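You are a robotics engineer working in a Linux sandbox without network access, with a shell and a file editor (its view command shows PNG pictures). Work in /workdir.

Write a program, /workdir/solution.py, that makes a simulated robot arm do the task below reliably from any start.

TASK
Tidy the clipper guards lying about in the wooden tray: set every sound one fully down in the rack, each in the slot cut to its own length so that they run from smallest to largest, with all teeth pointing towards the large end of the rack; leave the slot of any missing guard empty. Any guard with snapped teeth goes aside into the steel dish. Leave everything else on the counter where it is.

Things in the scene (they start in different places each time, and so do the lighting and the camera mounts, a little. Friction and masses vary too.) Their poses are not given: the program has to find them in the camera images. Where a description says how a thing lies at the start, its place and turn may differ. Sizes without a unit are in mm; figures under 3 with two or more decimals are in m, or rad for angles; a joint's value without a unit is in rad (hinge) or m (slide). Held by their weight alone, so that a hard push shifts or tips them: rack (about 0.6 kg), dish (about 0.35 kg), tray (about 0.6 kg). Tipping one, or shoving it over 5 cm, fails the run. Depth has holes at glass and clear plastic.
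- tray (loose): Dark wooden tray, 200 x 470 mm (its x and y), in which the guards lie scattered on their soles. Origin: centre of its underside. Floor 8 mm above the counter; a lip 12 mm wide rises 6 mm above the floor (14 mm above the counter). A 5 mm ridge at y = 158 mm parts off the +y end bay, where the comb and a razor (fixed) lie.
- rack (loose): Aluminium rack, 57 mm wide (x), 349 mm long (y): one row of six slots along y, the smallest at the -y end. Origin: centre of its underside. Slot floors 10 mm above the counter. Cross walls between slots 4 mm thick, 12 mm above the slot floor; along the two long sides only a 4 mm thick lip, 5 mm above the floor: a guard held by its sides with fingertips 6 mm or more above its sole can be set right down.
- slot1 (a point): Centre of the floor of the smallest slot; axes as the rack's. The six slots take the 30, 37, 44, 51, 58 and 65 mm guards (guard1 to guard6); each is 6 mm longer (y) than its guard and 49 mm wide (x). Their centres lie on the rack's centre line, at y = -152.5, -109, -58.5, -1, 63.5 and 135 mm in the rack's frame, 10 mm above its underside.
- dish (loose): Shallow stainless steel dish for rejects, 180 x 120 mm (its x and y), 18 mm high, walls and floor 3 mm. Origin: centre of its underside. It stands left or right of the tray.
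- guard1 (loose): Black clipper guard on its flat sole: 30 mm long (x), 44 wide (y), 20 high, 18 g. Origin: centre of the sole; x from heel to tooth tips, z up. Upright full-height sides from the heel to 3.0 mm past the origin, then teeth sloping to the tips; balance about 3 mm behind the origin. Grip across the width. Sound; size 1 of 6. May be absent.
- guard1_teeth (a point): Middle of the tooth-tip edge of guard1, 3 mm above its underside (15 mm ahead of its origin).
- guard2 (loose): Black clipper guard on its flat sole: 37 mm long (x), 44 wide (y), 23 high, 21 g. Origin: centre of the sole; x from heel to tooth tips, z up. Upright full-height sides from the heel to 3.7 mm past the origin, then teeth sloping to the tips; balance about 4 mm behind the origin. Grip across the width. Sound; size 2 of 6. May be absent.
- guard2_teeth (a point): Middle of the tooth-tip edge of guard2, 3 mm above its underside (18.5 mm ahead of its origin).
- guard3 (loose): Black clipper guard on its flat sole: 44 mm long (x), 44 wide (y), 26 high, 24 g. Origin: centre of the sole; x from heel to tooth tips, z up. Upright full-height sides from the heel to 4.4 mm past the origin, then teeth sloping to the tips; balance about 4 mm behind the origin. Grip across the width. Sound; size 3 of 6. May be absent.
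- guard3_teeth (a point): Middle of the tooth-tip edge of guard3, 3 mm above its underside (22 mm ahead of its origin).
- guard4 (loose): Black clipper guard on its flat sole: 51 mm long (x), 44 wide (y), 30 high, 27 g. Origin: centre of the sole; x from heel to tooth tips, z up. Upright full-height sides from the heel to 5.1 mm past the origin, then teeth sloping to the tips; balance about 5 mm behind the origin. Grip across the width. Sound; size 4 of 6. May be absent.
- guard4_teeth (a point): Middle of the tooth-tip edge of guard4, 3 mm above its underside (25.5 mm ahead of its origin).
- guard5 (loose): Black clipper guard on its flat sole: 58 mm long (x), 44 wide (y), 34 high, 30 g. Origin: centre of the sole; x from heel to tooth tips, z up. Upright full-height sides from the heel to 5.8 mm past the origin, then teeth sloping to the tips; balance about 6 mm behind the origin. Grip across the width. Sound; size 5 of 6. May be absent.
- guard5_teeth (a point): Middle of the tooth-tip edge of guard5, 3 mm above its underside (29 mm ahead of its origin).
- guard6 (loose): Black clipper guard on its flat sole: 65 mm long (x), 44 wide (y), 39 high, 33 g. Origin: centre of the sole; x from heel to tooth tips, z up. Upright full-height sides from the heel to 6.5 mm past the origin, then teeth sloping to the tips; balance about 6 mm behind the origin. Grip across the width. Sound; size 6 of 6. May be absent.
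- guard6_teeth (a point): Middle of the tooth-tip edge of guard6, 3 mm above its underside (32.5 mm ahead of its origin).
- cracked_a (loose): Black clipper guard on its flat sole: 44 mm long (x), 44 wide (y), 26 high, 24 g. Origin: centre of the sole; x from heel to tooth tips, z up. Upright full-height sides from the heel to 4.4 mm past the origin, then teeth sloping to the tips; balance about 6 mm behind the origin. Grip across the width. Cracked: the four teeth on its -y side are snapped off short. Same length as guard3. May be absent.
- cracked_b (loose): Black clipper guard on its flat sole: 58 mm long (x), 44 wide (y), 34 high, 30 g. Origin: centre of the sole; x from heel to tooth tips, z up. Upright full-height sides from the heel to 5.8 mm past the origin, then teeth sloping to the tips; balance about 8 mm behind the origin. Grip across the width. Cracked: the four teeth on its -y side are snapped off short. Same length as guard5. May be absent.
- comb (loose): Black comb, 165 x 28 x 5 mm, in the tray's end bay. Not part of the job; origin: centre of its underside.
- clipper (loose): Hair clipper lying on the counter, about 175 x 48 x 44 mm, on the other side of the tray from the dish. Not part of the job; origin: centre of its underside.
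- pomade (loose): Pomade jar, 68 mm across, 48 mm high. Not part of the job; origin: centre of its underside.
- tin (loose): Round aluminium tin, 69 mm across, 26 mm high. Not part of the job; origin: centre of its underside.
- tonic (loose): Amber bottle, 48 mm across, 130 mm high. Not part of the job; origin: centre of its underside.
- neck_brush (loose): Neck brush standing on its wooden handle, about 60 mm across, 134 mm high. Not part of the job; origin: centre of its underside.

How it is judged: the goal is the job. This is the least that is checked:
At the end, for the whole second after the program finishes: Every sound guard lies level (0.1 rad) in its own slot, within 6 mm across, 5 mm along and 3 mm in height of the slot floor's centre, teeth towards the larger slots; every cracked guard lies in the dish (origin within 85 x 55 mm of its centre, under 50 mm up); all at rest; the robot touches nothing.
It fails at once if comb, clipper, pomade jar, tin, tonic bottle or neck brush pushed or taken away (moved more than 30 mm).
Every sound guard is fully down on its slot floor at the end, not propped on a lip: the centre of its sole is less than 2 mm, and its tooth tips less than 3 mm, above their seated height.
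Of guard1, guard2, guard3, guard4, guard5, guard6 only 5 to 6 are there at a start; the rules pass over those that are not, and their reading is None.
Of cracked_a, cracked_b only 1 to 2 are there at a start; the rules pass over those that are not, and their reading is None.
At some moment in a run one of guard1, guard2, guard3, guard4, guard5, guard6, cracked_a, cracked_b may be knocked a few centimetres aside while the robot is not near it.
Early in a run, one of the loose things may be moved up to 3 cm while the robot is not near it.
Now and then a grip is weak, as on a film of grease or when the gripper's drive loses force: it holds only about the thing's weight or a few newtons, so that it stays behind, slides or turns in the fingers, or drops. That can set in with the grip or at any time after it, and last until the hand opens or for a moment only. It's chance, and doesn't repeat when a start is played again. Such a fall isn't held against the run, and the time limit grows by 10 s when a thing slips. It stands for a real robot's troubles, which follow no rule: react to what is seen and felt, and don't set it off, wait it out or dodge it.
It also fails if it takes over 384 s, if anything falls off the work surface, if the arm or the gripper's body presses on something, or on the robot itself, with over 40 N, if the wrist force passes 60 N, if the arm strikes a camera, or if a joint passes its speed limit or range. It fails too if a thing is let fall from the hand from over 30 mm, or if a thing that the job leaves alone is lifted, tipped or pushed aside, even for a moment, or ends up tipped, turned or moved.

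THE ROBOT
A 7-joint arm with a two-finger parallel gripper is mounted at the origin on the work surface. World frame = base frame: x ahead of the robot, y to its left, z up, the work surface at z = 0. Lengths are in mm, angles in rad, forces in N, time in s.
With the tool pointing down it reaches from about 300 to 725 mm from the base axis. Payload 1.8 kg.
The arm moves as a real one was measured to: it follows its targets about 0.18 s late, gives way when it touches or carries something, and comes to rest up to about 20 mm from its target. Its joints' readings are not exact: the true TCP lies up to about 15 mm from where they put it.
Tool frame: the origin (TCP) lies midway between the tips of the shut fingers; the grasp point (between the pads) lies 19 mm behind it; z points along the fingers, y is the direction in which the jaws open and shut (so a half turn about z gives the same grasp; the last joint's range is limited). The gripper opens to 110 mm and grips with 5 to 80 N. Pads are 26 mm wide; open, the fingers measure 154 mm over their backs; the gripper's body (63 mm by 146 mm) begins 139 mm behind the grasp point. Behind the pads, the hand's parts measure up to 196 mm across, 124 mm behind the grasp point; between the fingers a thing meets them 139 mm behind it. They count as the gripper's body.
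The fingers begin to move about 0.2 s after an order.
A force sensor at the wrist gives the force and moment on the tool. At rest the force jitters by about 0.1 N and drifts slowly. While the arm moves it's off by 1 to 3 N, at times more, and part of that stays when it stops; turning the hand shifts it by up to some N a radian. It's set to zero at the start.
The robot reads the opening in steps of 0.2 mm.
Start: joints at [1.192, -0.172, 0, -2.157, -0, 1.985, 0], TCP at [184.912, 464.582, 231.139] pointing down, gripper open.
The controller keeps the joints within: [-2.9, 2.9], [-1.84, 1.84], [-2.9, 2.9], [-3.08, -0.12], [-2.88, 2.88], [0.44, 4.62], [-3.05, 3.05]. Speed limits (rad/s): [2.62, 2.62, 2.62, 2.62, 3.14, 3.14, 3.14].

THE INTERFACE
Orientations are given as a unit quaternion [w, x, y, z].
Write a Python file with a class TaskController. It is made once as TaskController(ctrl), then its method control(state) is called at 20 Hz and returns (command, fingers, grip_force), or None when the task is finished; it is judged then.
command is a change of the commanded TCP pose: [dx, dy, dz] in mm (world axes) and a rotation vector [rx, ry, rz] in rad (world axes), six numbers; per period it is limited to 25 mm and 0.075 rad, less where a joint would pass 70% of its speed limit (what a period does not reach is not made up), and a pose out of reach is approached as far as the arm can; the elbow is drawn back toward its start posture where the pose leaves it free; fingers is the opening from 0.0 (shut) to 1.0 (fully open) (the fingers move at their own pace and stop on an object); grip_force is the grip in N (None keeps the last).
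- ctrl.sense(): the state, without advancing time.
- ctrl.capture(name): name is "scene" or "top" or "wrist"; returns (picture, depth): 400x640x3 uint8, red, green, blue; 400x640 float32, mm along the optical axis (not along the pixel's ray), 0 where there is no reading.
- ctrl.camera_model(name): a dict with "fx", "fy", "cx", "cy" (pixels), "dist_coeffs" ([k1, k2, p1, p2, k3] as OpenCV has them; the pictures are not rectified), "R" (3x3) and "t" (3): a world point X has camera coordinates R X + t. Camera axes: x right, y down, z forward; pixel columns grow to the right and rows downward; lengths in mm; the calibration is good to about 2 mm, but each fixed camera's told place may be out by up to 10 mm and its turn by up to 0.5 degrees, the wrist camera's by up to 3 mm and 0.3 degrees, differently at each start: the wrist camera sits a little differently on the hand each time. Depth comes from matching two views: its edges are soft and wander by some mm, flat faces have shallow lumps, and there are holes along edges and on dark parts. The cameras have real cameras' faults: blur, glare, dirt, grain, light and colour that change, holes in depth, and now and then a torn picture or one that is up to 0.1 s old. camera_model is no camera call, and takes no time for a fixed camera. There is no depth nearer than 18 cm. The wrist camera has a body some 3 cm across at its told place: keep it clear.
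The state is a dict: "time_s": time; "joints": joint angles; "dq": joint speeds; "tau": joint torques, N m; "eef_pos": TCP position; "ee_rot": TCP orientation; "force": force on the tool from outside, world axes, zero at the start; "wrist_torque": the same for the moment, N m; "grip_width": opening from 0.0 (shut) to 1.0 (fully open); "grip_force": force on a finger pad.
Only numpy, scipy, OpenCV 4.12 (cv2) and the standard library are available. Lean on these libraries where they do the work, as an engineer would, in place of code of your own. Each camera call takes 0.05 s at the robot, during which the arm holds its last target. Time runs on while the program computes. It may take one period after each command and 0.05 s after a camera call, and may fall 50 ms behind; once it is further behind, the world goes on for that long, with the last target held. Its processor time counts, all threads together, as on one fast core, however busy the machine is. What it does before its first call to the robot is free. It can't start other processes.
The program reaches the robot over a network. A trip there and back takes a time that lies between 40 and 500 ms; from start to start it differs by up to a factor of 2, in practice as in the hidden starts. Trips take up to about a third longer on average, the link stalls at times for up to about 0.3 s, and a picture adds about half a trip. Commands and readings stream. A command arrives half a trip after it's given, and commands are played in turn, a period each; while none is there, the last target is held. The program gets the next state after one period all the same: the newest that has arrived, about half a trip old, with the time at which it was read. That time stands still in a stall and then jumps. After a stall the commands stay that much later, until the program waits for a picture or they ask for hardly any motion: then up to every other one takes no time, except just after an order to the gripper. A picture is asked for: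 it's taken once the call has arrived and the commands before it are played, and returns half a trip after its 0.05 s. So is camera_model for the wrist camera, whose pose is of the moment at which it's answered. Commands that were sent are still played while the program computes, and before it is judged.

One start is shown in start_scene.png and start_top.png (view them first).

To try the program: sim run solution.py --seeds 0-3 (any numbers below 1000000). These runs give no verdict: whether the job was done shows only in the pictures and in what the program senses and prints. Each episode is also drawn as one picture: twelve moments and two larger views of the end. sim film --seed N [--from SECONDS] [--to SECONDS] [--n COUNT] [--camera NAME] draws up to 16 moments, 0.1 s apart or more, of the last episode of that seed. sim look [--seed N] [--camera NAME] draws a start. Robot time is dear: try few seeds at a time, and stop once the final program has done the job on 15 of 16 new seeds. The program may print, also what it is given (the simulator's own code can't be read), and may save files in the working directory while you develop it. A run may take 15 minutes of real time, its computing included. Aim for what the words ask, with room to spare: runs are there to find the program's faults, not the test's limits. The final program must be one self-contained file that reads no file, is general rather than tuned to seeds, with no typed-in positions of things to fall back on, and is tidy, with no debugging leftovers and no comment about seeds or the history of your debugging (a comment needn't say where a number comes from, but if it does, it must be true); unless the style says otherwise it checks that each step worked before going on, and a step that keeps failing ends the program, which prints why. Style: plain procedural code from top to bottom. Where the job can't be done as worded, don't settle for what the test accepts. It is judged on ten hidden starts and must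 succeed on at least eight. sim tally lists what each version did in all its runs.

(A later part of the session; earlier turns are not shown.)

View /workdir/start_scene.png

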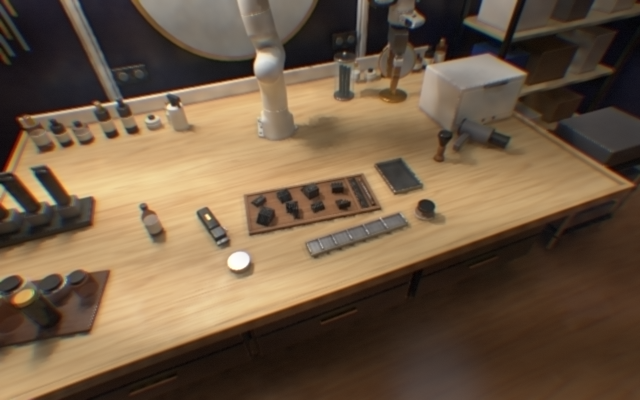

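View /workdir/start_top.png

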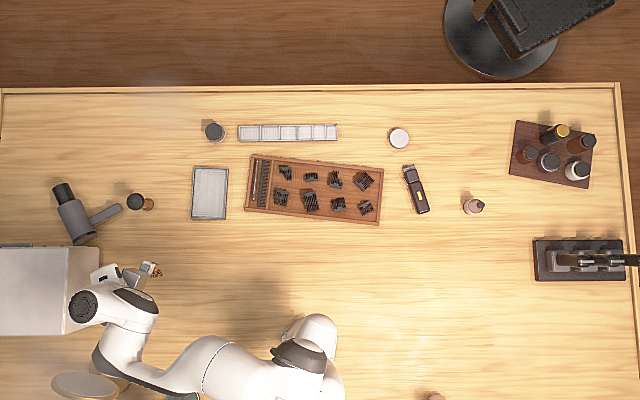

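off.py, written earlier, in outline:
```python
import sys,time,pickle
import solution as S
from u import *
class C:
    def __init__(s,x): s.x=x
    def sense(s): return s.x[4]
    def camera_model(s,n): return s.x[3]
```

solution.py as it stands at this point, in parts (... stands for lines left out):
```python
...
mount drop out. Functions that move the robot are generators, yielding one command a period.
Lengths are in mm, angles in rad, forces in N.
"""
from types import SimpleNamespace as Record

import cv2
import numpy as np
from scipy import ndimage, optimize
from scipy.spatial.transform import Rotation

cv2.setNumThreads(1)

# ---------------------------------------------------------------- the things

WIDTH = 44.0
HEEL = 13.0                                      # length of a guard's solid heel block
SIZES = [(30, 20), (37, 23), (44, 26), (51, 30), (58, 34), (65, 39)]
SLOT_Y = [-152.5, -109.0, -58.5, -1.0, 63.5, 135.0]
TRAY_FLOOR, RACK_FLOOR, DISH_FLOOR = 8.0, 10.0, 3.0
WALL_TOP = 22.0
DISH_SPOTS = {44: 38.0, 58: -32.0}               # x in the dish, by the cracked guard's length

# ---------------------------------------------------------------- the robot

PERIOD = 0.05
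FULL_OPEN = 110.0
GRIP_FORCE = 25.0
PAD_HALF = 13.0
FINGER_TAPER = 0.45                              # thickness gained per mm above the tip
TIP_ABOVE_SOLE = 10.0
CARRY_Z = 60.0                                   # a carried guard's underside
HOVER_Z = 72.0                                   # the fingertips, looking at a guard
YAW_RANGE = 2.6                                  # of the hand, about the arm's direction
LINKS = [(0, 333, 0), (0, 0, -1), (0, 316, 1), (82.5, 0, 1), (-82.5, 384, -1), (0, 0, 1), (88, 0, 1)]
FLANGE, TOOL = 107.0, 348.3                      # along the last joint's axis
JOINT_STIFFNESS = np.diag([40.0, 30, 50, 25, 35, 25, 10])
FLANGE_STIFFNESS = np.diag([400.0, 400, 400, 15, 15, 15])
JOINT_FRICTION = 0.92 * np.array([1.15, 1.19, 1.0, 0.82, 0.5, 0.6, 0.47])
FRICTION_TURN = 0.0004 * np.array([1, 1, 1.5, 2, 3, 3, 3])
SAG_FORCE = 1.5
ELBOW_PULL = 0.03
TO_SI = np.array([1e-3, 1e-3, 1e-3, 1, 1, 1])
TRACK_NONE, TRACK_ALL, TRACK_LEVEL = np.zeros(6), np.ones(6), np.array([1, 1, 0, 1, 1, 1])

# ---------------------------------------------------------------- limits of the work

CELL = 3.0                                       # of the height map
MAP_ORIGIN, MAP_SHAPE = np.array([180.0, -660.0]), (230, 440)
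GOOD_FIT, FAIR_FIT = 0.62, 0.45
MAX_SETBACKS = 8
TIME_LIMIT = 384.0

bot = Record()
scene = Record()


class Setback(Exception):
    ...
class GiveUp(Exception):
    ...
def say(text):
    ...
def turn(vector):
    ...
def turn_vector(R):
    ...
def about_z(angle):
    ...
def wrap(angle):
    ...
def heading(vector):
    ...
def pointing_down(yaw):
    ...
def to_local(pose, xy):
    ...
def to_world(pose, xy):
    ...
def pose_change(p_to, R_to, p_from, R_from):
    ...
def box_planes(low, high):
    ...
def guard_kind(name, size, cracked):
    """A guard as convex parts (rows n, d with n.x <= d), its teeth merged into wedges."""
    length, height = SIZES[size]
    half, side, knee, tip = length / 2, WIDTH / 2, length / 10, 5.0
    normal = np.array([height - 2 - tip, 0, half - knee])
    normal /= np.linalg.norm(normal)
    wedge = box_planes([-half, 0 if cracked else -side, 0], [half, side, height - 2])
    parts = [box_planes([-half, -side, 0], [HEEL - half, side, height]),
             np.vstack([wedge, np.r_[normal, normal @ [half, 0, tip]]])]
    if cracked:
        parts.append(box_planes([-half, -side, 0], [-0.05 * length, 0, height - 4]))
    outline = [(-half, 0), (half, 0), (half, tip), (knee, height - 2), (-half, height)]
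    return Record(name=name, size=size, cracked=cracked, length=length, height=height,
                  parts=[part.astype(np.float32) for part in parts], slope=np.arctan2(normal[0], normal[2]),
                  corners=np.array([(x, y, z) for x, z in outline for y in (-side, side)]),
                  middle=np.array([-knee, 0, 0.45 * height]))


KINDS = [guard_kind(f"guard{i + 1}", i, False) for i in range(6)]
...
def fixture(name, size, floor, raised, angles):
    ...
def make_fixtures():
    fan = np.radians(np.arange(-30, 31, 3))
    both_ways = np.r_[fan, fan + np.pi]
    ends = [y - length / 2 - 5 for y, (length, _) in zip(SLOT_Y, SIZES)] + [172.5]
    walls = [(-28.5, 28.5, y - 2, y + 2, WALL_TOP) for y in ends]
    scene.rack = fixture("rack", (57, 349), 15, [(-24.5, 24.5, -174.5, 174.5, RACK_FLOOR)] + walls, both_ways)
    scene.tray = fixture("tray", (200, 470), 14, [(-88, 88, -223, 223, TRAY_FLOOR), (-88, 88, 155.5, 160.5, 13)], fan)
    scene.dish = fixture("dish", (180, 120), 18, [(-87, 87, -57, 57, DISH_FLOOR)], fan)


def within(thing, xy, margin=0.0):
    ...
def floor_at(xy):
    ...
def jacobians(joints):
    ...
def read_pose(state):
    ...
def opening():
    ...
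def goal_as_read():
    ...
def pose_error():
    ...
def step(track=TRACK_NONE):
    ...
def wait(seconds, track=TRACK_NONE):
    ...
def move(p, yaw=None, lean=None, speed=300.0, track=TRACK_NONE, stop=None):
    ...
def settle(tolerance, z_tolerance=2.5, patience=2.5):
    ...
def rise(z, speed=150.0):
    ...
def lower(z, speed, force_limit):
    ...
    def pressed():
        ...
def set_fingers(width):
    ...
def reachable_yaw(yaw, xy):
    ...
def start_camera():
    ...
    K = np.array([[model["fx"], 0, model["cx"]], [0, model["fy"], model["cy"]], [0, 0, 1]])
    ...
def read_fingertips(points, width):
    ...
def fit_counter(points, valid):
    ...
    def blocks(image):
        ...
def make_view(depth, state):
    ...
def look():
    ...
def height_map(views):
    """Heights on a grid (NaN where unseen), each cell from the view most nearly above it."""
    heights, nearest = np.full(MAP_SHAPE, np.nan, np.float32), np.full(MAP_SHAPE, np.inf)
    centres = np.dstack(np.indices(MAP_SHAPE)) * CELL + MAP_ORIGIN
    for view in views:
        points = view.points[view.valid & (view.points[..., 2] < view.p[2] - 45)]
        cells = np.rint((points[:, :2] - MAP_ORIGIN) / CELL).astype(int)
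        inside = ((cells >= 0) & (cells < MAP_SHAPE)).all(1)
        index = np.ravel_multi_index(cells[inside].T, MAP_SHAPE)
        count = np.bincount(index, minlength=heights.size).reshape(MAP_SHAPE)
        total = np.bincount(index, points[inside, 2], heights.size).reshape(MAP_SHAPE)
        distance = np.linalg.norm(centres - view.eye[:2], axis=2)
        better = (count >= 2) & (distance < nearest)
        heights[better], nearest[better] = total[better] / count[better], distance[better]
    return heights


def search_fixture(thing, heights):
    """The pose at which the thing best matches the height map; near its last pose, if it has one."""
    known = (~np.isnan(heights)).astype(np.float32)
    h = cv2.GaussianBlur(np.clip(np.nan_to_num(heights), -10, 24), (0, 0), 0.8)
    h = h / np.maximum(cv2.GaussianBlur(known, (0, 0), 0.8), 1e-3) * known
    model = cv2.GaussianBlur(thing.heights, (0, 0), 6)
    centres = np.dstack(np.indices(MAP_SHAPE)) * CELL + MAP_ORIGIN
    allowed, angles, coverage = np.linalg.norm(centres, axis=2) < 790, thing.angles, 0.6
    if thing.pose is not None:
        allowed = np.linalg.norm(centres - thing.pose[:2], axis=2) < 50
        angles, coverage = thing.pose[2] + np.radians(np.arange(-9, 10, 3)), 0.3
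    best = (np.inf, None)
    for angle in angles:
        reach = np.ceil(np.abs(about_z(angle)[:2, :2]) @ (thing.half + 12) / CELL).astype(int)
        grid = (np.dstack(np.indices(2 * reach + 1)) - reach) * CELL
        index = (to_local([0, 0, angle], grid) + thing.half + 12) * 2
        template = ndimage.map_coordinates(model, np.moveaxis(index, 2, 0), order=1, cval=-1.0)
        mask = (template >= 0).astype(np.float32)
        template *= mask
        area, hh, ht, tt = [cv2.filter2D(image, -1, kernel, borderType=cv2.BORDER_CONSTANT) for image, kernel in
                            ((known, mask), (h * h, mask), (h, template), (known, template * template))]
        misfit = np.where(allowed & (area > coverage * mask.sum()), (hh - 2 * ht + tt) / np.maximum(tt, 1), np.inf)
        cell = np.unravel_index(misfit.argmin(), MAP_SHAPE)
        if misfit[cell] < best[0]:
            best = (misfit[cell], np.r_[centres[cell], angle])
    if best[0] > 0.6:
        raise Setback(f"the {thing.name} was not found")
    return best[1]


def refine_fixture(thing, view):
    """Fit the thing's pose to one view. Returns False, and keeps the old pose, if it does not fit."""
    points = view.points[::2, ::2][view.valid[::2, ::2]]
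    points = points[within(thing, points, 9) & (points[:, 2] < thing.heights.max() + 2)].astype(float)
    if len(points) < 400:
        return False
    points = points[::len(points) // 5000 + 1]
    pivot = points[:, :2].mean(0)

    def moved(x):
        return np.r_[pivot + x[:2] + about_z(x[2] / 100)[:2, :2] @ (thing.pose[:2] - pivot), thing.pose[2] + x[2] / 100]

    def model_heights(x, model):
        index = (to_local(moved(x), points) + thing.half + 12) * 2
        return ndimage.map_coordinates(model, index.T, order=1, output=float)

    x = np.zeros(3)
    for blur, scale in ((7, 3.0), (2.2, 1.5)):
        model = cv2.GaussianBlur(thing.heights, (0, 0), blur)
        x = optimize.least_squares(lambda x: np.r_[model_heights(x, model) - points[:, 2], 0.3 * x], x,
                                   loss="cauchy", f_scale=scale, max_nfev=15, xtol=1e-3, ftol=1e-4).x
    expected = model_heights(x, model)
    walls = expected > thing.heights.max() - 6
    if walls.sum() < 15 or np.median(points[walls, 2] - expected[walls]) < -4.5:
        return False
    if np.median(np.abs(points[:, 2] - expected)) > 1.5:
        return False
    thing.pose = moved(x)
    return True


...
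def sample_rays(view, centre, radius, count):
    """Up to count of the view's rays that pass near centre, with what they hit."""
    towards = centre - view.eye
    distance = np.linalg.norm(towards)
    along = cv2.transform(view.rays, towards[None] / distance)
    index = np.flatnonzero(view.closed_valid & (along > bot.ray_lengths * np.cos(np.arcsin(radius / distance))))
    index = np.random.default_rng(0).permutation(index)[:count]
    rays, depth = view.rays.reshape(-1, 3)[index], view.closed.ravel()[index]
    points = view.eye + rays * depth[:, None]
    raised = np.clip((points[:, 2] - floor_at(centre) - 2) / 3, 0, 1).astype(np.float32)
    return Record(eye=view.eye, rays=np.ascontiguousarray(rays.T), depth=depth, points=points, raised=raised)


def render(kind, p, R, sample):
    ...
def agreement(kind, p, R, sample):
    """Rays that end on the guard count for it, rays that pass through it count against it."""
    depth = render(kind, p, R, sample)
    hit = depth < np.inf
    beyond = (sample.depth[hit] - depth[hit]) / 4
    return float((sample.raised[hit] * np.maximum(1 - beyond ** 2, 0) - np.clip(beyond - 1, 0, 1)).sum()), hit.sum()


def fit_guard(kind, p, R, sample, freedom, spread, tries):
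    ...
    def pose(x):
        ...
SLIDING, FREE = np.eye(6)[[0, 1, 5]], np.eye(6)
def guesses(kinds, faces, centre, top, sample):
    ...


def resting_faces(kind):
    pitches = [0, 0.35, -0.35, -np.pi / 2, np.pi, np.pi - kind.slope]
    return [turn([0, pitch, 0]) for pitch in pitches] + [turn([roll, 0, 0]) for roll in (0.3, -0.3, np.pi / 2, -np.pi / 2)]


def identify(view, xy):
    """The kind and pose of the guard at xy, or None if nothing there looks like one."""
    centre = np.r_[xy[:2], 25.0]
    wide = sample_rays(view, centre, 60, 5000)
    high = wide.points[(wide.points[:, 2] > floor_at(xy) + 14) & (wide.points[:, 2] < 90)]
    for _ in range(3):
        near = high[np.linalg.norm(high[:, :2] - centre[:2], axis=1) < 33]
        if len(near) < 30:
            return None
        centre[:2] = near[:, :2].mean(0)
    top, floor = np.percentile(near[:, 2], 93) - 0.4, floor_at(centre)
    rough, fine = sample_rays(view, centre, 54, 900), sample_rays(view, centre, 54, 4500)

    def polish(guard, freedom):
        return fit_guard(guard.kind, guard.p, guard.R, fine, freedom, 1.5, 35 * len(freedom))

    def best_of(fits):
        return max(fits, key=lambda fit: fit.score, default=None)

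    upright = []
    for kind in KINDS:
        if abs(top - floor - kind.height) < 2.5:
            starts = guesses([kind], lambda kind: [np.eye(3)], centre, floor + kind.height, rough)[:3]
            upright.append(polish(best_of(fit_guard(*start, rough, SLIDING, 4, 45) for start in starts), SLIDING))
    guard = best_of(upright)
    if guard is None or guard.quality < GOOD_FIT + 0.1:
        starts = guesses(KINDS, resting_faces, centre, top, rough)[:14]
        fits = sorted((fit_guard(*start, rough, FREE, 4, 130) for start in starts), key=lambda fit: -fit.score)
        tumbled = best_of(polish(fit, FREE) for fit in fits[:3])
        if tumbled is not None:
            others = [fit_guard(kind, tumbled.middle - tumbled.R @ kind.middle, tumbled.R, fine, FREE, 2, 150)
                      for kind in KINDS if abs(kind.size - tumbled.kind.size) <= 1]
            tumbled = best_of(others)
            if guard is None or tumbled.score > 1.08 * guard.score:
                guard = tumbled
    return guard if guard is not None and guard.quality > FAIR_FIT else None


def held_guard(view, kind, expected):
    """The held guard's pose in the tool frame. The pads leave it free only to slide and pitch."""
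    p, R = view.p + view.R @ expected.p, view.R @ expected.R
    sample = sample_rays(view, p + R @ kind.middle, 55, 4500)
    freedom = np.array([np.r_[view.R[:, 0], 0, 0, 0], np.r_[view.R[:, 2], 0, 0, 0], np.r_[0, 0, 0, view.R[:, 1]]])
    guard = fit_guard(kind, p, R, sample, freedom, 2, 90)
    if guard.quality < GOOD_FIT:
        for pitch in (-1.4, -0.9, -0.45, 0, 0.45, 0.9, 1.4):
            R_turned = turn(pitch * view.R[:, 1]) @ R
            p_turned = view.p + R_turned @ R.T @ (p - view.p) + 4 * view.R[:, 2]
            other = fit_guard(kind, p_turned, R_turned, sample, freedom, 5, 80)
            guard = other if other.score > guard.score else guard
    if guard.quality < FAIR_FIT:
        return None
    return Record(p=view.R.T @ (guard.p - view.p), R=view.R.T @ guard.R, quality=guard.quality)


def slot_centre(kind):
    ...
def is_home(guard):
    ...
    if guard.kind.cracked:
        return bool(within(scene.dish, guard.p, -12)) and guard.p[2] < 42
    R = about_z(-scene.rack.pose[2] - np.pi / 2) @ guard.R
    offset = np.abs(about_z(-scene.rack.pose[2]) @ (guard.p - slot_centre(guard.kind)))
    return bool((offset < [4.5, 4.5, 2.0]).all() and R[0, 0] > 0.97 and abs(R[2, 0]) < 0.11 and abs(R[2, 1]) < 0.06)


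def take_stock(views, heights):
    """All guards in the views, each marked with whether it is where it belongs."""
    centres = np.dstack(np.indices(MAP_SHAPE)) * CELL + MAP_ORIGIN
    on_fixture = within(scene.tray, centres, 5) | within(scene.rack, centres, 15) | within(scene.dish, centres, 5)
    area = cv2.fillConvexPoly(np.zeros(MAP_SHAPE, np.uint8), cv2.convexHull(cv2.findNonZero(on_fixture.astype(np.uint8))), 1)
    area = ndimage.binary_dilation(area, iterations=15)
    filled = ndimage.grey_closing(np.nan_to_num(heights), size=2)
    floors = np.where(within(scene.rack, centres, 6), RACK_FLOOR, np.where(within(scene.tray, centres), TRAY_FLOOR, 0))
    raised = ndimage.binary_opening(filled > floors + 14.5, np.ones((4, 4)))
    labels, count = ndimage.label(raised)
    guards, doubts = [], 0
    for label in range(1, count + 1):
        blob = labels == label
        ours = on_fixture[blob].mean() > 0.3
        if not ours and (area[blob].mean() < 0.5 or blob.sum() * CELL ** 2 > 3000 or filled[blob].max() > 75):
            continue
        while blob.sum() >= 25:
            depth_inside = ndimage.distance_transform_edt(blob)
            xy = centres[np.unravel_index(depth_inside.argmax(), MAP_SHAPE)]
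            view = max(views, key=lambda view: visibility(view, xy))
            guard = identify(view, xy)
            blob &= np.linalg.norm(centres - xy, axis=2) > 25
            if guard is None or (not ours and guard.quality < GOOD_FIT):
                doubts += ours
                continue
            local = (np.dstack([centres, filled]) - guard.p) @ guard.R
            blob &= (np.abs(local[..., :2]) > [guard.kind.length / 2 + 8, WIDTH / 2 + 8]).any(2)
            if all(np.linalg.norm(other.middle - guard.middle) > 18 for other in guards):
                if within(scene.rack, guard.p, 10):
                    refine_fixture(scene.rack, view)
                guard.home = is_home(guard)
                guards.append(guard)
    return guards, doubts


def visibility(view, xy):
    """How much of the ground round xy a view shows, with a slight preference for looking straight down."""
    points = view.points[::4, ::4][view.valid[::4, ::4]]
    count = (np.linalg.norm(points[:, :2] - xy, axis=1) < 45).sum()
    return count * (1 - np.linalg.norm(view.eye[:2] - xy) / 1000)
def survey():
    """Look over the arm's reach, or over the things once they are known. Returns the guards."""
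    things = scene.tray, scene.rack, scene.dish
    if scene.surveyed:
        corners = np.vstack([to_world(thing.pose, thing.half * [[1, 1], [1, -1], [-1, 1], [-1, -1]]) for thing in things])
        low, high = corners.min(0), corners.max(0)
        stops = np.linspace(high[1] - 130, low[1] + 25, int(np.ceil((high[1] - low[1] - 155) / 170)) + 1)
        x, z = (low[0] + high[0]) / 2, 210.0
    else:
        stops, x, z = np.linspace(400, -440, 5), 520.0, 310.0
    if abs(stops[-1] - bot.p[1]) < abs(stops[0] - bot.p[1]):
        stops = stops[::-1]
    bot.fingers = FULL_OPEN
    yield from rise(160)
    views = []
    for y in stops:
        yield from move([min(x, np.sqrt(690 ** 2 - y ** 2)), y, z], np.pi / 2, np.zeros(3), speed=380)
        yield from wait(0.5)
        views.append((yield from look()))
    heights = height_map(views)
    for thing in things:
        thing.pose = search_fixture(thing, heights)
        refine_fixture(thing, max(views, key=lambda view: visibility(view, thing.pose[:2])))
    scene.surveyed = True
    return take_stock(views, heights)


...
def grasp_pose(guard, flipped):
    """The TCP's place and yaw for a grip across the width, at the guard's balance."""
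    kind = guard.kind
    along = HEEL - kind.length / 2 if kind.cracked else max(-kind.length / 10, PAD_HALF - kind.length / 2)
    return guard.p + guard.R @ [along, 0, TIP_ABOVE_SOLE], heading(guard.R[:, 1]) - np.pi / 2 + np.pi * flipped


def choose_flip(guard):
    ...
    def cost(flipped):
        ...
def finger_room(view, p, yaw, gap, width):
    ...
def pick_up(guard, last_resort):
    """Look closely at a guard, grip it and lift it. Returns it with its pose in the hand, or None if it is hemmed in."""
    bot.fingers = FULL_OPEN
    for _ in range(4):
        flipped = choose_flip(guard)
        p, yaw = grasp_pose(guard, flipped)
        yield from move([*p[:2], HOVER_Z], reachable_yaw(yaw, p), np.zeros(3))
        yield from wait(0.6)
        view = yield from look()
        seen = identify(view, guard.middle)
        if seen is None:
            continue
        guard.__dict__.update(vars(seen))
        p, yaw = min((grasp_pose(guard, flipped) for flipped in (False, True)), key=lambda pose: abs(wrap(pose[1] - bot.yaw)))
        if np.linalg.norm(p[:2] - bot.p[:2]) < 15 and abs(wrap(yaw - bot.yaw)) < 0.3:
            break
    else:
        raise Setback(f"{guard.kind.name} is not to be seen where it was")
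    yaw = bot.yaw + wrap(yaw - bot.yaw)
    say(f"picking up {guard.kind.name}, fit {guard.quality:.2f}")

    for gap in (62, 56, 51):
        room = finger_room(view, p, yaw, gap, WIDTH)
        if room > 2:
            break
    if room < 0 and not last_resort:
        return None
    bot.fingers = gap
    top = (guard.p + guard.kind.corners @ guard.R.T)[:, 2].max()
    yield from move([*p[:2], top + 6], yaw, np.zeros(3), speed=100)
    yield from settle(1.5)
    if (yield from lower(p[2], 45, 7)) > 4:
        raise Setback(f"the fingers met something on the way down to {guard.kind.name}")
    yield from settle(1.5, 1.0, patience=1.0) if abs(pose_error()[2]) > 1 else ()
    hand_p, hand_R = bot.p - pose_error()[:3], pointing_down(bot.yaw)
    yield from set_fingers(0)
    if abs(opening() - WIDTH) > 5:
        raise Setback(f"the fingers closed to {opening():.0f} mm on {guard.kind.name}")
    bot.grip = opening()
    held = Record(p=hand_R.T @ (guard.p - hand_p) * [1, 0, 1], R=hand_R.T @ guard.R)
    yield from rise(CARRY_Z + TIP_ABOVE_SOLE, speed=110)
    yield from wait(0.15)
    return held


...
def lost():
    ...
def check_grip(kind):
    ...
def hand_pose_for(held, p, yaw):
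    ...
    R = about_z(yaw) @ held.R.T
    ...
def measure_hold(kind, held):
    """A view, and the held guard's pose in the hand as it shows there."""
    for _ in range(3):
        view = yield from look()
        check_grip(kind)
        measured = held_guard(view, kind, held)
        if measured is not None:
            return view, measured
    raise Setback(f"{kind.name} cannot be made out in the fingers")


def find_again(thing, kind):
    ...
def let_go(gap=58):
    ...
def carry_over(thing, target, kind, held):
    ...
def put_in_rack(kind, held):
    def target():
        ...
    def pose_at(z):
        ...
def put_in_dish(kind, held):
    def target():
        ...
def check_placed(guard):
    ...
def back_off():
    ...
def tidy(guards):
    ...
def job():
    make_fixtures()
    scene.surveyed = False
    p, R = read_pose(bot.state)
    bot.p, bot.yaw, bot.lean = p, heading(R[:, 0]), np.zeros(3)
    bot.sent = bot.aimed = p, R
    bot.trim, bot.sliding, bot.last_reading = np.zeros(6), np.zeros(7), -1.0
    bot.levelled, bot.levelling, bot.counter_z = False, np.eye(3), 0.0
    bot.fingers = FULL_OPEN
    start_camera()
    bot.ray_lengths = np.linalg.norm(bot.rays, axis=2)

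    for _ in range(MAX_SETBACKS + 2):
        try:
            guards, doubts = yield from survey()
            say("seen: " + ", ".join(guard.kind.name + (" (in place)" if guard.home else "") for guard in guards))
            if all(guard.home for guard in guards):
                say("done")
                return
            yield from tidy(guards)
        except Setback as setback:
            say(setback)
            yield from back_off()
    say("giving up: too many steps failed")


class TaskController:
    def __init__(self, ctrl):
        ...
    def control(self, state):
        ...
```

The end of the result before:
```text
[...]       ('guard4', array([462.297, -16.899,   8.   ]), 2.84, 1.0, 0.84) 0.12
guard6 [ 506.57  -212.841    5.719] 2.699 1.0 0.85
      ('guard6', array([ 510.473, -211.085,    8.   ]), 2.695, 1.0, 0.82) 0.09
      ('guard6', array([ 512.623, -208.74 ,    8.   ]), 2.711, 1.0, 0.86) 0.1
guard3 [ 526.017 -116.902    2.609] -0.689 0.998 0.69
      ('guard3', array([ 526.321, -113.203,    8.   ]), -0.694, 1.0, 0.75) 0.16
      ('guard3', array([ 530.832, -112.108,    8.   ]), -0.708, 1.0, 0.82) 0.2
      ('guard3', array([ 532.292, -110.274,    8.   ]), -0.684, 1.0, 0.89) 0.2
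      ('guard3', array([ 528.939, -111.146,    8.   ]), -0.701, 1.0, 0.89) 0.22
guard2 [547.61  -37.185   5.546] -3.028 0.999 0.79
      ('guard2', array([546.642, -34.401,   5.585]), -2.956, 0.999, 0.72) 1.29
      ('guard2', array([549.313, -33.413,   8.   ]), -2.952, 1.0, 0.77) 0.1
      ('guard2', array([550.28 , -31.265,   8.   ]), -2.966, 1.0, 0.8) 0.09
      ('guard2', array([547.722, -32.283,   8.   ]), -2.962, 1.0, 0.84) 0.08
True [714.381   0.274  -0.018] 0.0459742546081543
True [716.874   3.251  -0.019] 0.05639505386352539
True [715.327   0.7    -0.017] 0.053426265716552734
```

```bash
cd /workdir; cat >> off.py <<'E'
def tile(v,g,size=240):
    s=S.Record(eye=v.eye,rays=np.ascontiguousarray(v.rays.reshape(-1,3).T)); D=S.render(g.kind,g.p,g.R,s).reshape(400,640)
    vv,uu=np.nonzero(D<np.inf); c=(int(uu.mean()),int(vv.mean())); r=int(45*462/np.median(D[D<np.inf]))
    H=np.where(v.closed_valid,v.eye[2]+v.rays[...,2]*v.closed,np.nan); z=g.p[2]
    a=cm(H,z-8,z+42); b=cm(np.where((D<np.inf)&v.closed_valid,v.closed-np.minimum(D,1e4),np.nan),-8,8)
    o=[]
    for x in (a,b):
        x=cv2.resize(cv2.getRectSubPix(x,(2*r,2*r),c),(size,size),interpolation=0); o.append(x)
    m=cv2.resize(cv2.getRectSubPix((D<np.inf).astype(np.uint8),(2*r,2*r),c),(size,size),interpolation=0)
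    cv2.drawContours(o[0],cv2.findContours(m,0,1)[0],-1,(255,255,255)); cv2.putText(o[1],f'{g.kind.name} {getattr(g,"quality",0):.2f}',(2,14),0,.5,(255,255,255))
    return np.hstack(o)
def sheet(T,name,n=3):
    T=T+[T[0]*0]*(-len(T)%n); cv2.imwrite(name,np.vstack([np.hstack(T[i:i+n]) for i in range(0,len(T),n)]))
E
cat > v.py <<'E'
from off import *
log,sh=pickle.load(open(f'd/e2_3.pkl','rb')); init(sh[0]); V=[S.make_view(x[2],x[4]) for x in sh[1:13]]
S.scene.tray.pose=np.array([475.2,-45,-.136]);S.scene.rack.pose=np.array([694.4,1.7,-.057]);S.scene.dish.pose=np.array([519.7,-379,0])
S.GOOD_FIT=0;S.FAIR_FIT=0;T=[]
for xy,idx in (([524,-30],(2,6,8)),([423,-120],(3,5,8)),([450,75],(2,6,7)),([512,-128],(3,5,8))):
  for i in idx:
    g=S.identify(V[i],np.array(xy,float)); 
    if g: T.append(tile(V[i],g))
sheet(T,'m.png')
E
python3 v.py
```

View /workdir/m.png

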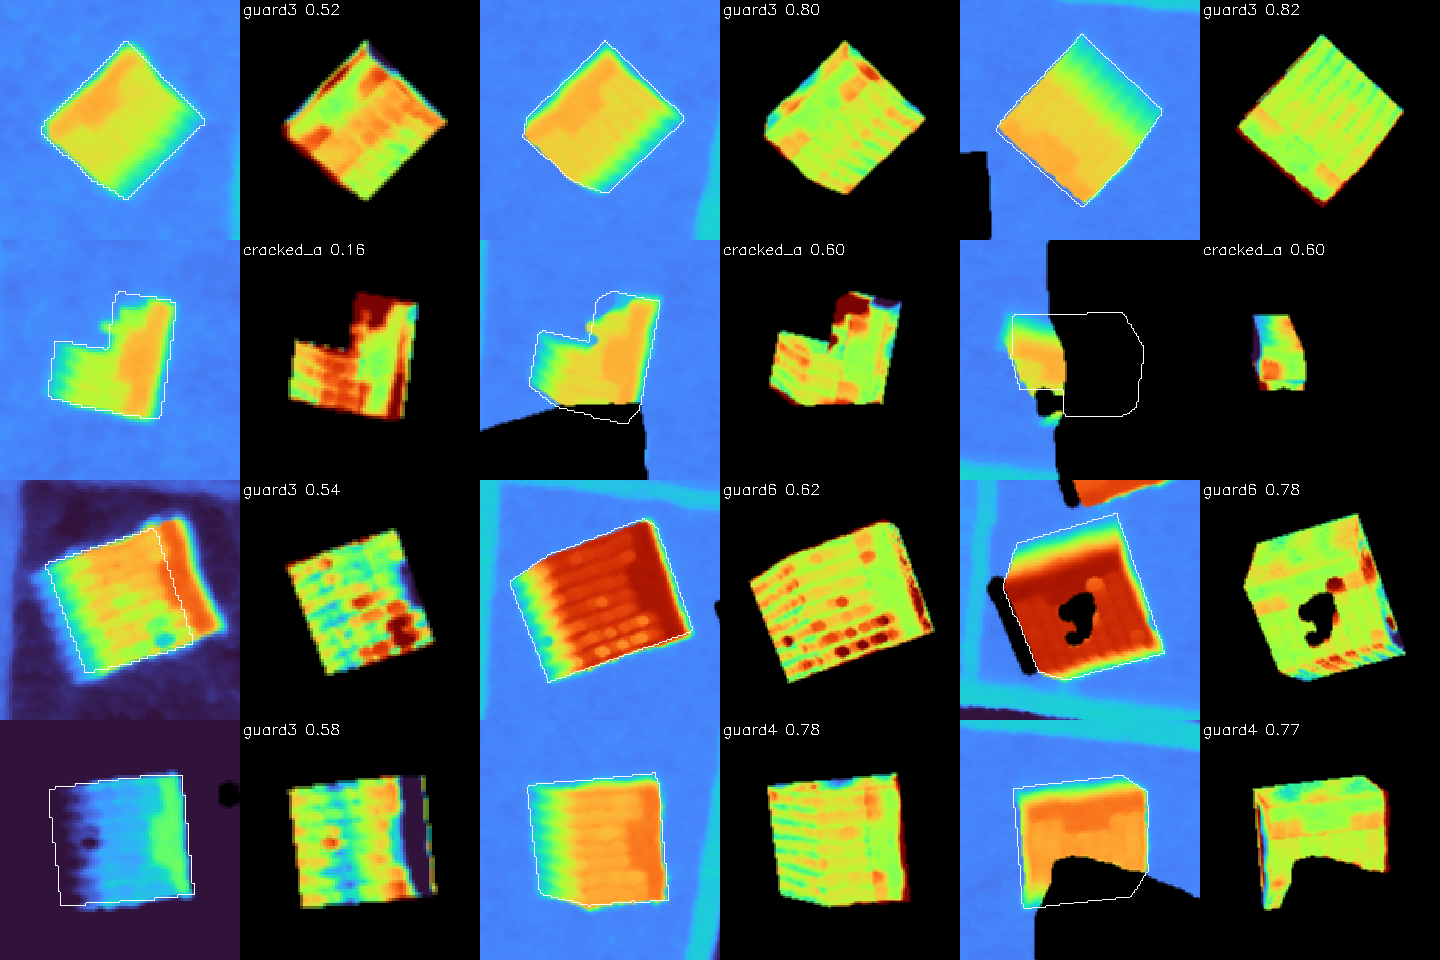

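```bash
cd /workdir; cat > ed.py <<'E'
import re
class Ed:
    def __init__(s): s.t=open('solution.py').read()
    def r(s,a,b):
        assert s.t.count(a)==1,(s.t.count(a),a); s.t=s.t.replace(a,b)
    def f(s,name,new):
        m=re.search(r'^def '+name+r'\(.*?(?=\n\n\n|\Z)',s.t,re.S|re.M); assert m,name
        s.t=s.t[:m.start()]+new.strip('\n')+s.t[m.end()+(0 if new.strip() else 3):]
    def w(s): open('solution.py','w').write(s.t)
E
python3 - <<'E'
from ed import Ed
e=Ed()
e.r("from scipy import ndimage, optimize","from scipy import fft, ndimage, optimize")
e.r("HEEL = 13.0                                      # length","HEEL = 10.0                                      # length")
e.r("{44: 38.0, 58: -32.0}  ","{44: 22.0, 58: -44.0}  ")
e.r("box_planes([-half, -side, 0], [-0.05 * length, 0, height - 4])","box_planes([-half, -side / 2, 0], [-0.08 * length, 0, height - 4])")
e.r("along = HEEL - kind.length / 2 if kind.cracked else max(-kind.length / 10, PAD_HALF - kind.length / 2)","along = max(-kind.length / (2 if kind.cracked else 10), PAD_HALF - kind.length / 2)")
e.r("(230, 440)\n","(230, 440)\nMAP_XY = np.dstack(np.indices(MAP_SHAPE)) * CELL + MAP_ORIGIN\n")
e.t=e.t.replace("    centres = np.dstack(np.indices(MAP_SHAPE)) * CELL + MAP_ORIGIN\n","").replace("centres","MAP_XY")
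e.r("""    best = (np.inf, None)
    for angle in angles:""","""    padded = (320, 540)
    known_f, h_f, hh_f = fft.rfft2(np.array([known, h, h * h]), padded)
    best = (np.inf, None)
    for angle in angles:""")
e.r("""        area, hh, ht, tt = [cv2.filter2D(image, -1, kernel, borderType=cv2.BORDER_CONSTANT) for image, kernel in
                            ((known, mask), (h * h, mask), (h, template), (known, template * template))]
        misfit = np.where(allowed & (area > coverage * mask.sum()), (hh - 2 * ht + tt) / np.maximum(tt, 1), np.inf)
""","""        mask_f, t_f, tt_f = fft.rfft2(np.array([mask, template, template ** 2])[:, ::-1, ::-1], padded)
        sums = fft.irfft2(np.array([known_f * mask_f, hh_f * mask_f - 2 * h_f * t_f, known_f * tt_f]), padded)
        area, cross, energy = sums[:, reach[0]:reach[0] + MAP_SHAPE[0], reach[1]:reach[1] + MAP_SHAPE[1]]
        misfit = np.where(allowed & (area > coverage * mask.sum()), 1 + cross / np.maximum(energy, 1), np.inf)
""")
e.r("np.arange(-30, 31, 3)","np.arange(-28, 29, 4)")
e.r("points=points, raised=raised)","points=points, raised=raised,\n                  tolerance=np.float32(distance / 62))")
e.r("depth[hit]) / 4","depth[hit]) / sample.tolerance")
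e.r('''def identify(view, xy):
    """The kind and pose of the guard at xy, or None if nothing there looks like one."""''','''def identify(view, xy, any_way_up=True):
    """The kind and pose that best fit what lies at xy, or None if nothing does."""''')
e.r("""    for kind in KINDS:
        if abs(top - floor - kind.height) < 2.5:
            starts = guesses([kind], lambda kind: [np.eye(3)], centre, floor + kind.height, rough)[:3]
            upright.append(polish(best_of(fit_guard(*start, rough, SLIDING, 4, 45) for start in starts), SLIDING))
    guard = best_of(upright)
    if guard is None or guard.quality < GOOD_FIT + 0.1:""","""    misses = np.array([abs(top - floor - kind.height) for kind in KINDS])
    for kind, miss in zip(KINDS, misses):
        if miss < misses.min() + 2:
            starts = guesses([kind], lambda kind: [np.eye(3)], centre, floor + kind.height, rough)[:3]
            upright.append(polish(best_of(fit_guard(*start, rough, SLIDING, 4, 45) for start in starts), SLIDING))
    guard = best_of(upright)
    if any_way_up and guard.quality < GOOD_FIT:""")
e.r("if guard is None or tumbled.score > 1.08","if tumbled.score > 1.08")
e.r("return guard if guard is not None and guard.quality > FAIR_FIT else None","""if within(scene.rack, guard.p, 10):
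        guard = polish(guard, FREE)
    return guard""")
e.r("GOOD_FIT, FAIR_FIT = 0.62, 0.45","GOOD_FIT, FAIR_FIT = 0.68, 0.45")
e.f("take_stock",'''
def take_stock(views, heights):
    """A first guess at every guard in the views, each marked with whether it is surely in place."""
    on_rack, on_tray = within(scene.rack, MAP_XY, 6), within(scene.tray, MAP_XY)
    on_fixture = on_rack | on_tray | within(scene.dish, MAP_XY)
    outline = cv2.convexHull(cv2.findNonZero(on_fixture.astype(np.uint8)))
    work_area = ndimage.binary_dilation(cv2.fillConvexPoly(np.zeros(MAP_SHAPE, np.uint8), outline, 1), iterations=15)
    gap, nearest = ndimage.distance_transform_edt(np.isnan(heights), return_indices=True)
    filled = np.where(gap < 6, heights[tuple(nearest)], 0)
    floors = np.select([on_rack, on_tray], [RACK_FLOOR, TRAY_FLOOR])
    labels, count = ndimage.label(ndimage.binary_opening(filled > floors + 14, np.ones((4, 4))))
    guards = []
    for label in range(1, count + 1):
        blob = labels == label
        if on_fixture[blob].mean() < 0.3:
            short, long = sorted(cv2.minAreaRect(MAP_XY[blob].astype(np.float32))[1])
            if work_area[blob].mean() < 0.5 or short > 52 or long > 76 or filled[blob].max() > 68:
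                continue
        while blob.sum() >= 30:
            xy = MAP_XY[np.unravel_index(ndimage.distance_transform_edt(blob).argmax(), MAP_SHAPE)]
            view = max(views, key=lambda view: visibility(view, xy))
            guard = identify(view, xy, any_way_up=False)
            blob &= np.linalg.norm(MAP_XY - xy, axis=2) > 25
            if guard is None:
                continue
            local = to_local(np.r_[guard.p[:2], heading(guard.R[:, 0])], MAP_XY)
            blob &= (np.abs(local) > [guard.kind.length / 2 + 6, WIDTH / 2 + 6]).any(2)
            blob = ndimage.binary_opening(blob, np.ones((4, 4)))
            if all(np.linalg.norm(other.middle - guard.middle) > 18 for other in guards):
                if within(scene.rack, guard.p, 10):
                    refine_fixture(scene.rack, view)
                guard.home = guard.quality > FAIR_FIT and is_home(guard)
                guards.append(guard)
    return guards
''')
e.r("guards, doubts = yield from survey()","guards = yield from survey()")
e.r("(low[0] + high[0]) / 2, 210.0","(low[0] + high[0]) / 2, 190.0")
e.r("""        if seen is None:
            continue
        guard.__""","""        if seen is None or seen.quality < FAIR_FIT:
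            continue
        guard.__""")
e.w()
E
sed -i 's/G,d=S.take_stock(V\[:5\],H); print(.stock.,time.time()-t,d)/G=S.take_stock(V[:5],H); print("stock",time.time()-t)/' off.py
export OMP_NUM_THREADS=1 OPENBLAS_NUM_THREADS=1; python3 off.py | grep -v "^ \|^True\|^cz"
cat > dbg_tail.py <<'E'


import pickle as _pk, os as _os, time as _tm, traceback as _tb
np.set_printoptions(precision=2,suppress=True,linewidth=200)
_L=[];_V=[];_EV=[]
def _wrap(name,fn):
    f=globals()[name]
    def g(*a,**k):
        r=f(*a,**k); fn(r,*a); return r
    globals()[name]=g
def _g(r): return r and (r.kind.name,r.p.copy(),r.R.copy(),r.quality)
def _mv(r,depth,state):
    _V.append((depth.copy(),dict(state),bot.counter_z,[None if t.pose is None else t.pose.copy() for t in (scene.tray,scene.rack,scene.dish)]))
    if r is not None: r.idx=len(_V)-1
    else: say('  . no view')
_wrap('make_view',_mv)
def _id(r,view,xy):
    _EV.append(('id',view.idx,_g(r)))
    if r is not None and view.p[2]<120 or r is not None and within(scene.rack,r.p,10):
        s=''
        if within(scene.rack,r.p,10): s=f'slot off {about_z(-scene.rack.pose[2])@(r.p-slot_centre(r.kind))} rot {turn_vector(about_z(-scene.rack.pose[2]-np.pi/2)@r.R)}'
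        say(f'  . v{view.idx} id {r.kind.name} q {r.quality:.2f} '+(s or f'{r.p} up {r.R[2]}'))
_wrap('identify',_id)
def _h(r,view,kind,exp):
    if r: _EV.append(('held',view.idx,(kind.name,view.p+view.R@r.p,view.R@r.R,r.quality)))
    say(f'  . v{view.idx} held '+(f'{r.p} up {r.R[:,2]} q {r.quality:.2f} exp {exp.p} w {opening():.1f}' if r else 'None'))
_wrap('held_guard',_h)
_wrap('refine_fixture',lambda r,t,v: r or say(f'  . v{v.idx} refine {t.name} failed'))
_lower=lower
def lower(*a,**k):
    f0=bot.state['force'].copy(); n=len(_L); r=yield from _lower(*a,**k); E=np.array([l[3] for l in _L[n:]])
    say(f'  . lower short {r:.1f} maxlat {np.abs(E[:,:2]).max(0)} end {pose_error()[:3]} rot {pose_error()[3:]*100} dF {bot.state["force"]-f0}'); return r
_TC=TaskController
class TaskController(_TC):
    def control(s,st):
        if not hasattr(s,'m'): s.m=(bot.ctrl.camera_model('wrist'),dict(bot.ctrl.sense())); st=bot.ctrl.sense()
        try: r=_TC.control(s,st)
        except Exception: _tb.print_exc(); print(_tb.format_exc()); r=None
        _L.append((dict(bot.state),bot.p.copy(),bot.fingers,pose_error(),bot.trim.copy(),bot.sent))
        if r is None or st['time_s']>383.5:
            print('lag',bot.lag,'tip',bot.fingertip_offset)
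            _pk.dump((s.m,_L,_V,_EV),open(f'/workdir/d/new_{_os.getpid()}_{_tm.time():.0f}.pkl','wb')); return None
        return r
E
cat > run.sh <<'E'
#!/bin/bash
# usage: run.sh seed... ; EXTRA=file appends a test hook
cat solution.py dbg_tail.py $EXTRA > dbg.py
for s in "$@"; do sim run dbg.py --seeds $s > d/r$s.txt 2>&1; mv d/new_*.pkl d/r$s.pkl; done
E
chmod +x run.sh; time ./run.sh 1; cat d/r1.txt
```

```text
t/view 0.08483713865280151 [-2.027  1.285  0.324]
map 0.3479886054992676
tray [ 483.   -129.     -0.14] True [ 483.344 -132.415   -0.125] 0.24589776992797852
rack [708.     9.    -0.07] True [708.181   7.964  -0.072] 0.3572065830230713
dish [ 528.   -483.     -0.14] True [ 527.275 -482.437   -0.114] 0.21227407455444336
stock 0.8027513027191162
guard5 [ 438.924 -110.366    8.   ] -0.141 1.0 0.42
guard1 [ 431.837 -207.814    8.   ] -0.374 1.0 0.85
guard4 [458.033 -13.9     8.   ] -3.006 1.0 0.83
guard3 [ 502.377 -301.875    8.   ] -0.695 1.0 0.71
cracked_a [ 513.031 -223.183    8.   ] -2.931 1.0 0.73
guard2 [538.883 -30.975   8.   ] 2.771 1.0 0.85
t/view 0.016335149606068928 [ 0.651  0.643 -3.078]
map 0.1021885871887207
tray [477.   -42.    -0.14] True [475.196 -44.632  -0.137] 0.23628997802734375
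rack [693.     3.    -0.07] True [694.423   1.733  -0.057] 0.3357217311859131
dish [ 519. -381.    0.] True [ 519.694 -379.15    -0.01 ] 0.1862788200378418
stock 0.9048104286193848
cracked_a [ 422.3   -119.635    8.   ] 2.91 1.0 0.71
guard6 [451.338  71.821   8.   ] -2.825 1.0 0.45
guard5 [ 495.458 -227.351    8.   ] -0.41 1.0 0.8
guard3 [524.018 -32.737   8.   ] -0.819 1.0 0.86
guard4 [ 511.361 -132.598    8.   ] -3.026 1.0 0.47
cracked_b [535.833  61.474   8.   ] 0.455 1.0 0.34
t/view 0.017143845558166504 [ 0.059  1.444 -3.07 ]
map 0.11212563514709473
tray [ 480.    -126.      -0.209] True [ 479.583 -126.993   -0.198] 0.2497575283050537
rack [714.    -3.    -0.07] True [714.64   -1.896  -0.028] 0.36046409606933594
dish [ 468.   -489.      0.07] True [ 468.066 -486.771    0.096] 0.20785093307495117
stock 0.9476077556610107
guard5 [ 417.457 -205.556    8.   ] 0.483 1.0 0.55
cracked_a [ 400.189 -282.682    8.   ] -2.839 1.0 0.86
guard4 [462.19 -20.42   8.  ] 2.825 1.0 0.87
guard6 [ 507.365 -213.493    8.   ] 2.702 1.0 0.88
guard3 [ 523.681 -115.419    8.   ] -0.694 1.0 0.66
guard2 [544.787 -38.224   8.   ] -2.954 1.0 0.86
seed 1: stopped at 225.79 s: the program stopped with an error, or used up its computing time (225.79 s, 5.19 s of it while the program computed)
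  peaks (forces smoothed over 0.04 s; joint_speed as a share of its limit): {'wrist_N': 3.55, 'joint_speed': 0.56}
  printed:
    Traceback (most recent call last):
      File "/workdir/dbg.py", line 1009, in control
        _pk.dump((s.m,_L,_V,_EV),open(f'/workdir/d/new_{_os.getpid()}_{_tm.time():.0f}.pkl','wb')); return None
        ~~~~~~~~^^^^^^^^^^^^^^^^^^^^^^^^^^^^^^^^^^^^^^^^^^^^^^^^^^^^^^^^^^^^^^^^^^^^^^^^^^^^^^^^^^
    OSError: [Errno 27] File too large
      11.3 s  seen: guard3, guard4, cracked_a, guard2, cracked_b, guard5, guard6
      15.8 s    . v5 id cracked_b q 0.81 [ 571.85 -179.87    8.  ] up [0. 0. 1.]
      15.8 s  picking up cracked_b, fit 0.81
      19.5 s    . lower short 0.4 maxlat [1.37 0.63] end [ 0.05 -0.3  -0.43] rot [-0.07  0.03 -0.05] dF [-0.16 -0.57  0.15]
      25.5 s    . v6 held [16.1  -0.   10.56] up [ 0.01 -0.   -1.  ] q 0.79 exp [16.16  0.   10.43] w 42.1
      28.8 s    . lower short 1.7 maxlat [1.22 2.02] end [-1.18  0.74 -1.67] rot [0.26 0.55 0.12] dF [ 0.01 -0.57  3.58]
      31.6 s    . v7 id cracked_b q 0.80 [496.68 340.57   3.  ] up [0. 0. 1.]
      31.6 s  cracked_b is in place
      35.2 s    . v8 id guard5 q 0.93 [571.19 -83.99   8.  ] up [0. 0. 1.]
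      35.2 s  picking up guard5, fit 0.93
      39.0 s    . lower short 0.2 maxlat [0.95 0.87] end [-0.85  0.11 -0.18] rot [-0.22 -0.23 -0.23] dF [ 0.06 -0.15  0.23]
      44.3 s    . v9 held [ 5.68 -0.   10.78] up [-0.01 -0.   -1.  ] q 0.92 exp [ 5.03  0.   10.18] w 41.8
      47.2 s    . v10 held [ 5.59 -0.   10.86] up [-0. -0. -1.] q 0.91 exp [ 5.68 -0.   10.78] w 41.8
      50.2 s    . lower short 1.3 maxlat [0.36 0.7 ] end [ 0.13  0.16 -1.32] rot [ 0.18 -0.12 -0.02] dF [-0.34 -0.35  1.68]
      52.8 s    . v11 id guard5 q 0.94 slot off [-0.73  0.85 -0.57] rot [ 0.01  0.   -0.01]
      52.8 s  guard5 is in place
      55.6 s    . v12 id guard6 q 0.91 [559.56 104.37   8.  ] up [0. 0. 1.]
      55.6 s  picking up guard6, fit 0.91
      58.9 s    . lower short 0.9 maxlat [0.69 0.98] end [ 0.37 -0.92 -0.94] rot [-0.49 -0.03  0.16] dF [ 0.27 -0.14 -0.58]
      63.9 s    . v13 held [-5.48  0.   11.27] up [-0.  0. -1.] q 0.87 exp [-6.38  0.   10.94] w 42.1
      66.0 s    . v14 held [-5.83  0.   11.19] up [ 0.01  0.   -1.  ] q 0.87 exp [-5.48  0.   11.27] w 42.1
      70.4 s    . lower short 1.3 maxlat [0.65 0.35] end [-0.69 -0.09 -1.29] rot [-0.11  0.01 -0.02] dF [-0.2  -0.39  0.78]
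      72.9 s    . v15 id guard6 q 0.92 slot off [ 0.35 -0.1  -0.18] rot [ 0.02 -0.02  0.01]
      72.9 s  guard6 is in place
      76.8 s    . v16 id guard2 q 0.90 [ 485.5  -189.02    8.  ] up [0. 0. 1.]
      76.8 s  picking up guard2, fit 0.90
      80.4 s    . lower short 1.8 maxlat [1.18 0.42] end [-0.07  0.   -1.78] rot [-0.28  0.03  0.1 ] dF [ 0.44  0.39 -0.19]
      87.5 s    . v17 held [-3.31  0.   11.62] up [-0. -0. -1.] q 0.88 exp [-4.17 -0.   11.87] w 41.6
      89.7 s    . v18 held [-3.23 -0.   11.66] up [-0.01 -0.   -1.  ] q 0.88 exp [-3.31  0.   11.62] w 41.6
      92.8 s    . lower short 0.1 maxlat [0.41 0.44] end [-0.08 -0.14 -0.07] rot [ 0.24 -0.08  0.45] dF [-0.06  0.2   0.3 ]
      95.3 s    . v19 id guard2 q 0.86 slot off [ 0.37  0.3  -0.04] rot [-0.   -0.04 -0.01]
      95.3 s  guard2 is in place
      97.8 s    . v20 id guard3 q 0.88 [483.   -88.38   8.  ] up [0. 0. 1.]
      97.8 s  picking up guard3, fit 0.88
     101.5 s    . lower short 2.0 maxlat [1.24 1.06] end [-0.03  0.53 -1.97] rot [-0.03 -0.04 -0.47] dF [-0.35  0.01 -0.02]
     108.3 s    . v21 held [ 4.21  0.   11.48] up [-0.01 -0.   -1.  ] q 0.90 exp [ 3.97 -0.   11.99] w 41.6
     111.4 s    . v22 held [ 4.18  0.   11.4 ] up [-0.01  0.   -1.  ] q 0.89 exp [ 4.21  0.   11.48] w 41.6
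     114.5 s    . lower short 1.9 maxlat [0.46 0.72] end [-0.21  0.04 -1.86] rot [ 0.16 -0.02 -0.01] dF [-0.12  0.07  1.33]
     117.0 s    . v23 id guard3 q 0.92 slot off [-0.35  0.89 -0.43] rot [ 0.01 -0.01  0.01]
     117.0 s  guard3 is in place
     119.5 s    . v24 id cracked_a q 0.83 [479.06   7.21   8.  ] up [0. 0. 1.]
     119.5 s  picking up cracked_a, fit 0.83
     122.6 s    . lower short 0.8 maxlat [0.86 0.44] end [ 0.38 -0.1  -0.77] rot [-0.15  0.06 -0.25] dF [-0.22 -0.12 -0.13]
     127.5 s    . v25 held [-8.27 -0.   11.01] up [ 0. -0. -1.] q 0.87 exp [-8.73  0.   10.77] w 41.6
     130.8 s    . lower short 1.2 maxlat [2.   1.58] end [-0.37  0.46 -1.21] rot [0.21 0.43 0.03] dF [-0.34 -0.33  2.01]
     133.4 s    . v26 id cracked_a q 0.81 [562.13 339.35   3.  ] up [0. 0. 1.]
     133.4 s  cracked_a is in place
     136.2 s    . v27 id guard4 q 0.92 [474.6 102.7   8. ] up [0. 0. 1.]
     136.2 s  picking up guard4, fit 0.92
     140.1 s    . lower short 2.0 maxlat [0.55 1.01] end [ 0.11 -0.45 -1.95] rot [-0.33 -0.3   0.27] dF [-0.15  0.26  0.07]
     146.7 s    . v28 held [-4.49  0.   11.51] up [-0.  0. -1.] q 0.84 exp [-5.36  0.   11.82] w 41.8
     148.9 s    . v29 held [-4.8  -0.   11.32] up [ 0.01  0.   -1.  ] q 0.90 exp [-4.49  0.   11.51] w 41.8
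     153.0 s    . lower short 1.3 maxlat [0.64 0.47] end [-0.64  0.13 -1.3 ] rot [-0.01  0.01  0.04] dF [ 0.06 -0.21  1.05]
     155.5 s    . v30 id guard4 q 0.90 slot off [ 0.72 -0.52 -0.23] rot [ 0.01 -0.01 -0.  ]
     155.5 s  guard4 is in place
     167.3 s  the rack was not found
     174.6 s  the rack was not found
     182.0 s  the rack was not found
     189.2 s  the rack was not found
     196.5 s  the rack was not found
     203.8 s  the rack was not found
     211.1 s  the rack was not found
     218.2 s  the rack was not found
     225.4 s  the rack was not found
     225.7 s  giving up: too many steps failed
    lag 0.7166 tip [-0.84 -1.59 -0.82]
seed 1 drawn, picture: /workdir/pics/film_5_1.png
1 run

real	5m25.905s
user	0m0.038s
sys	0m0.020s
```

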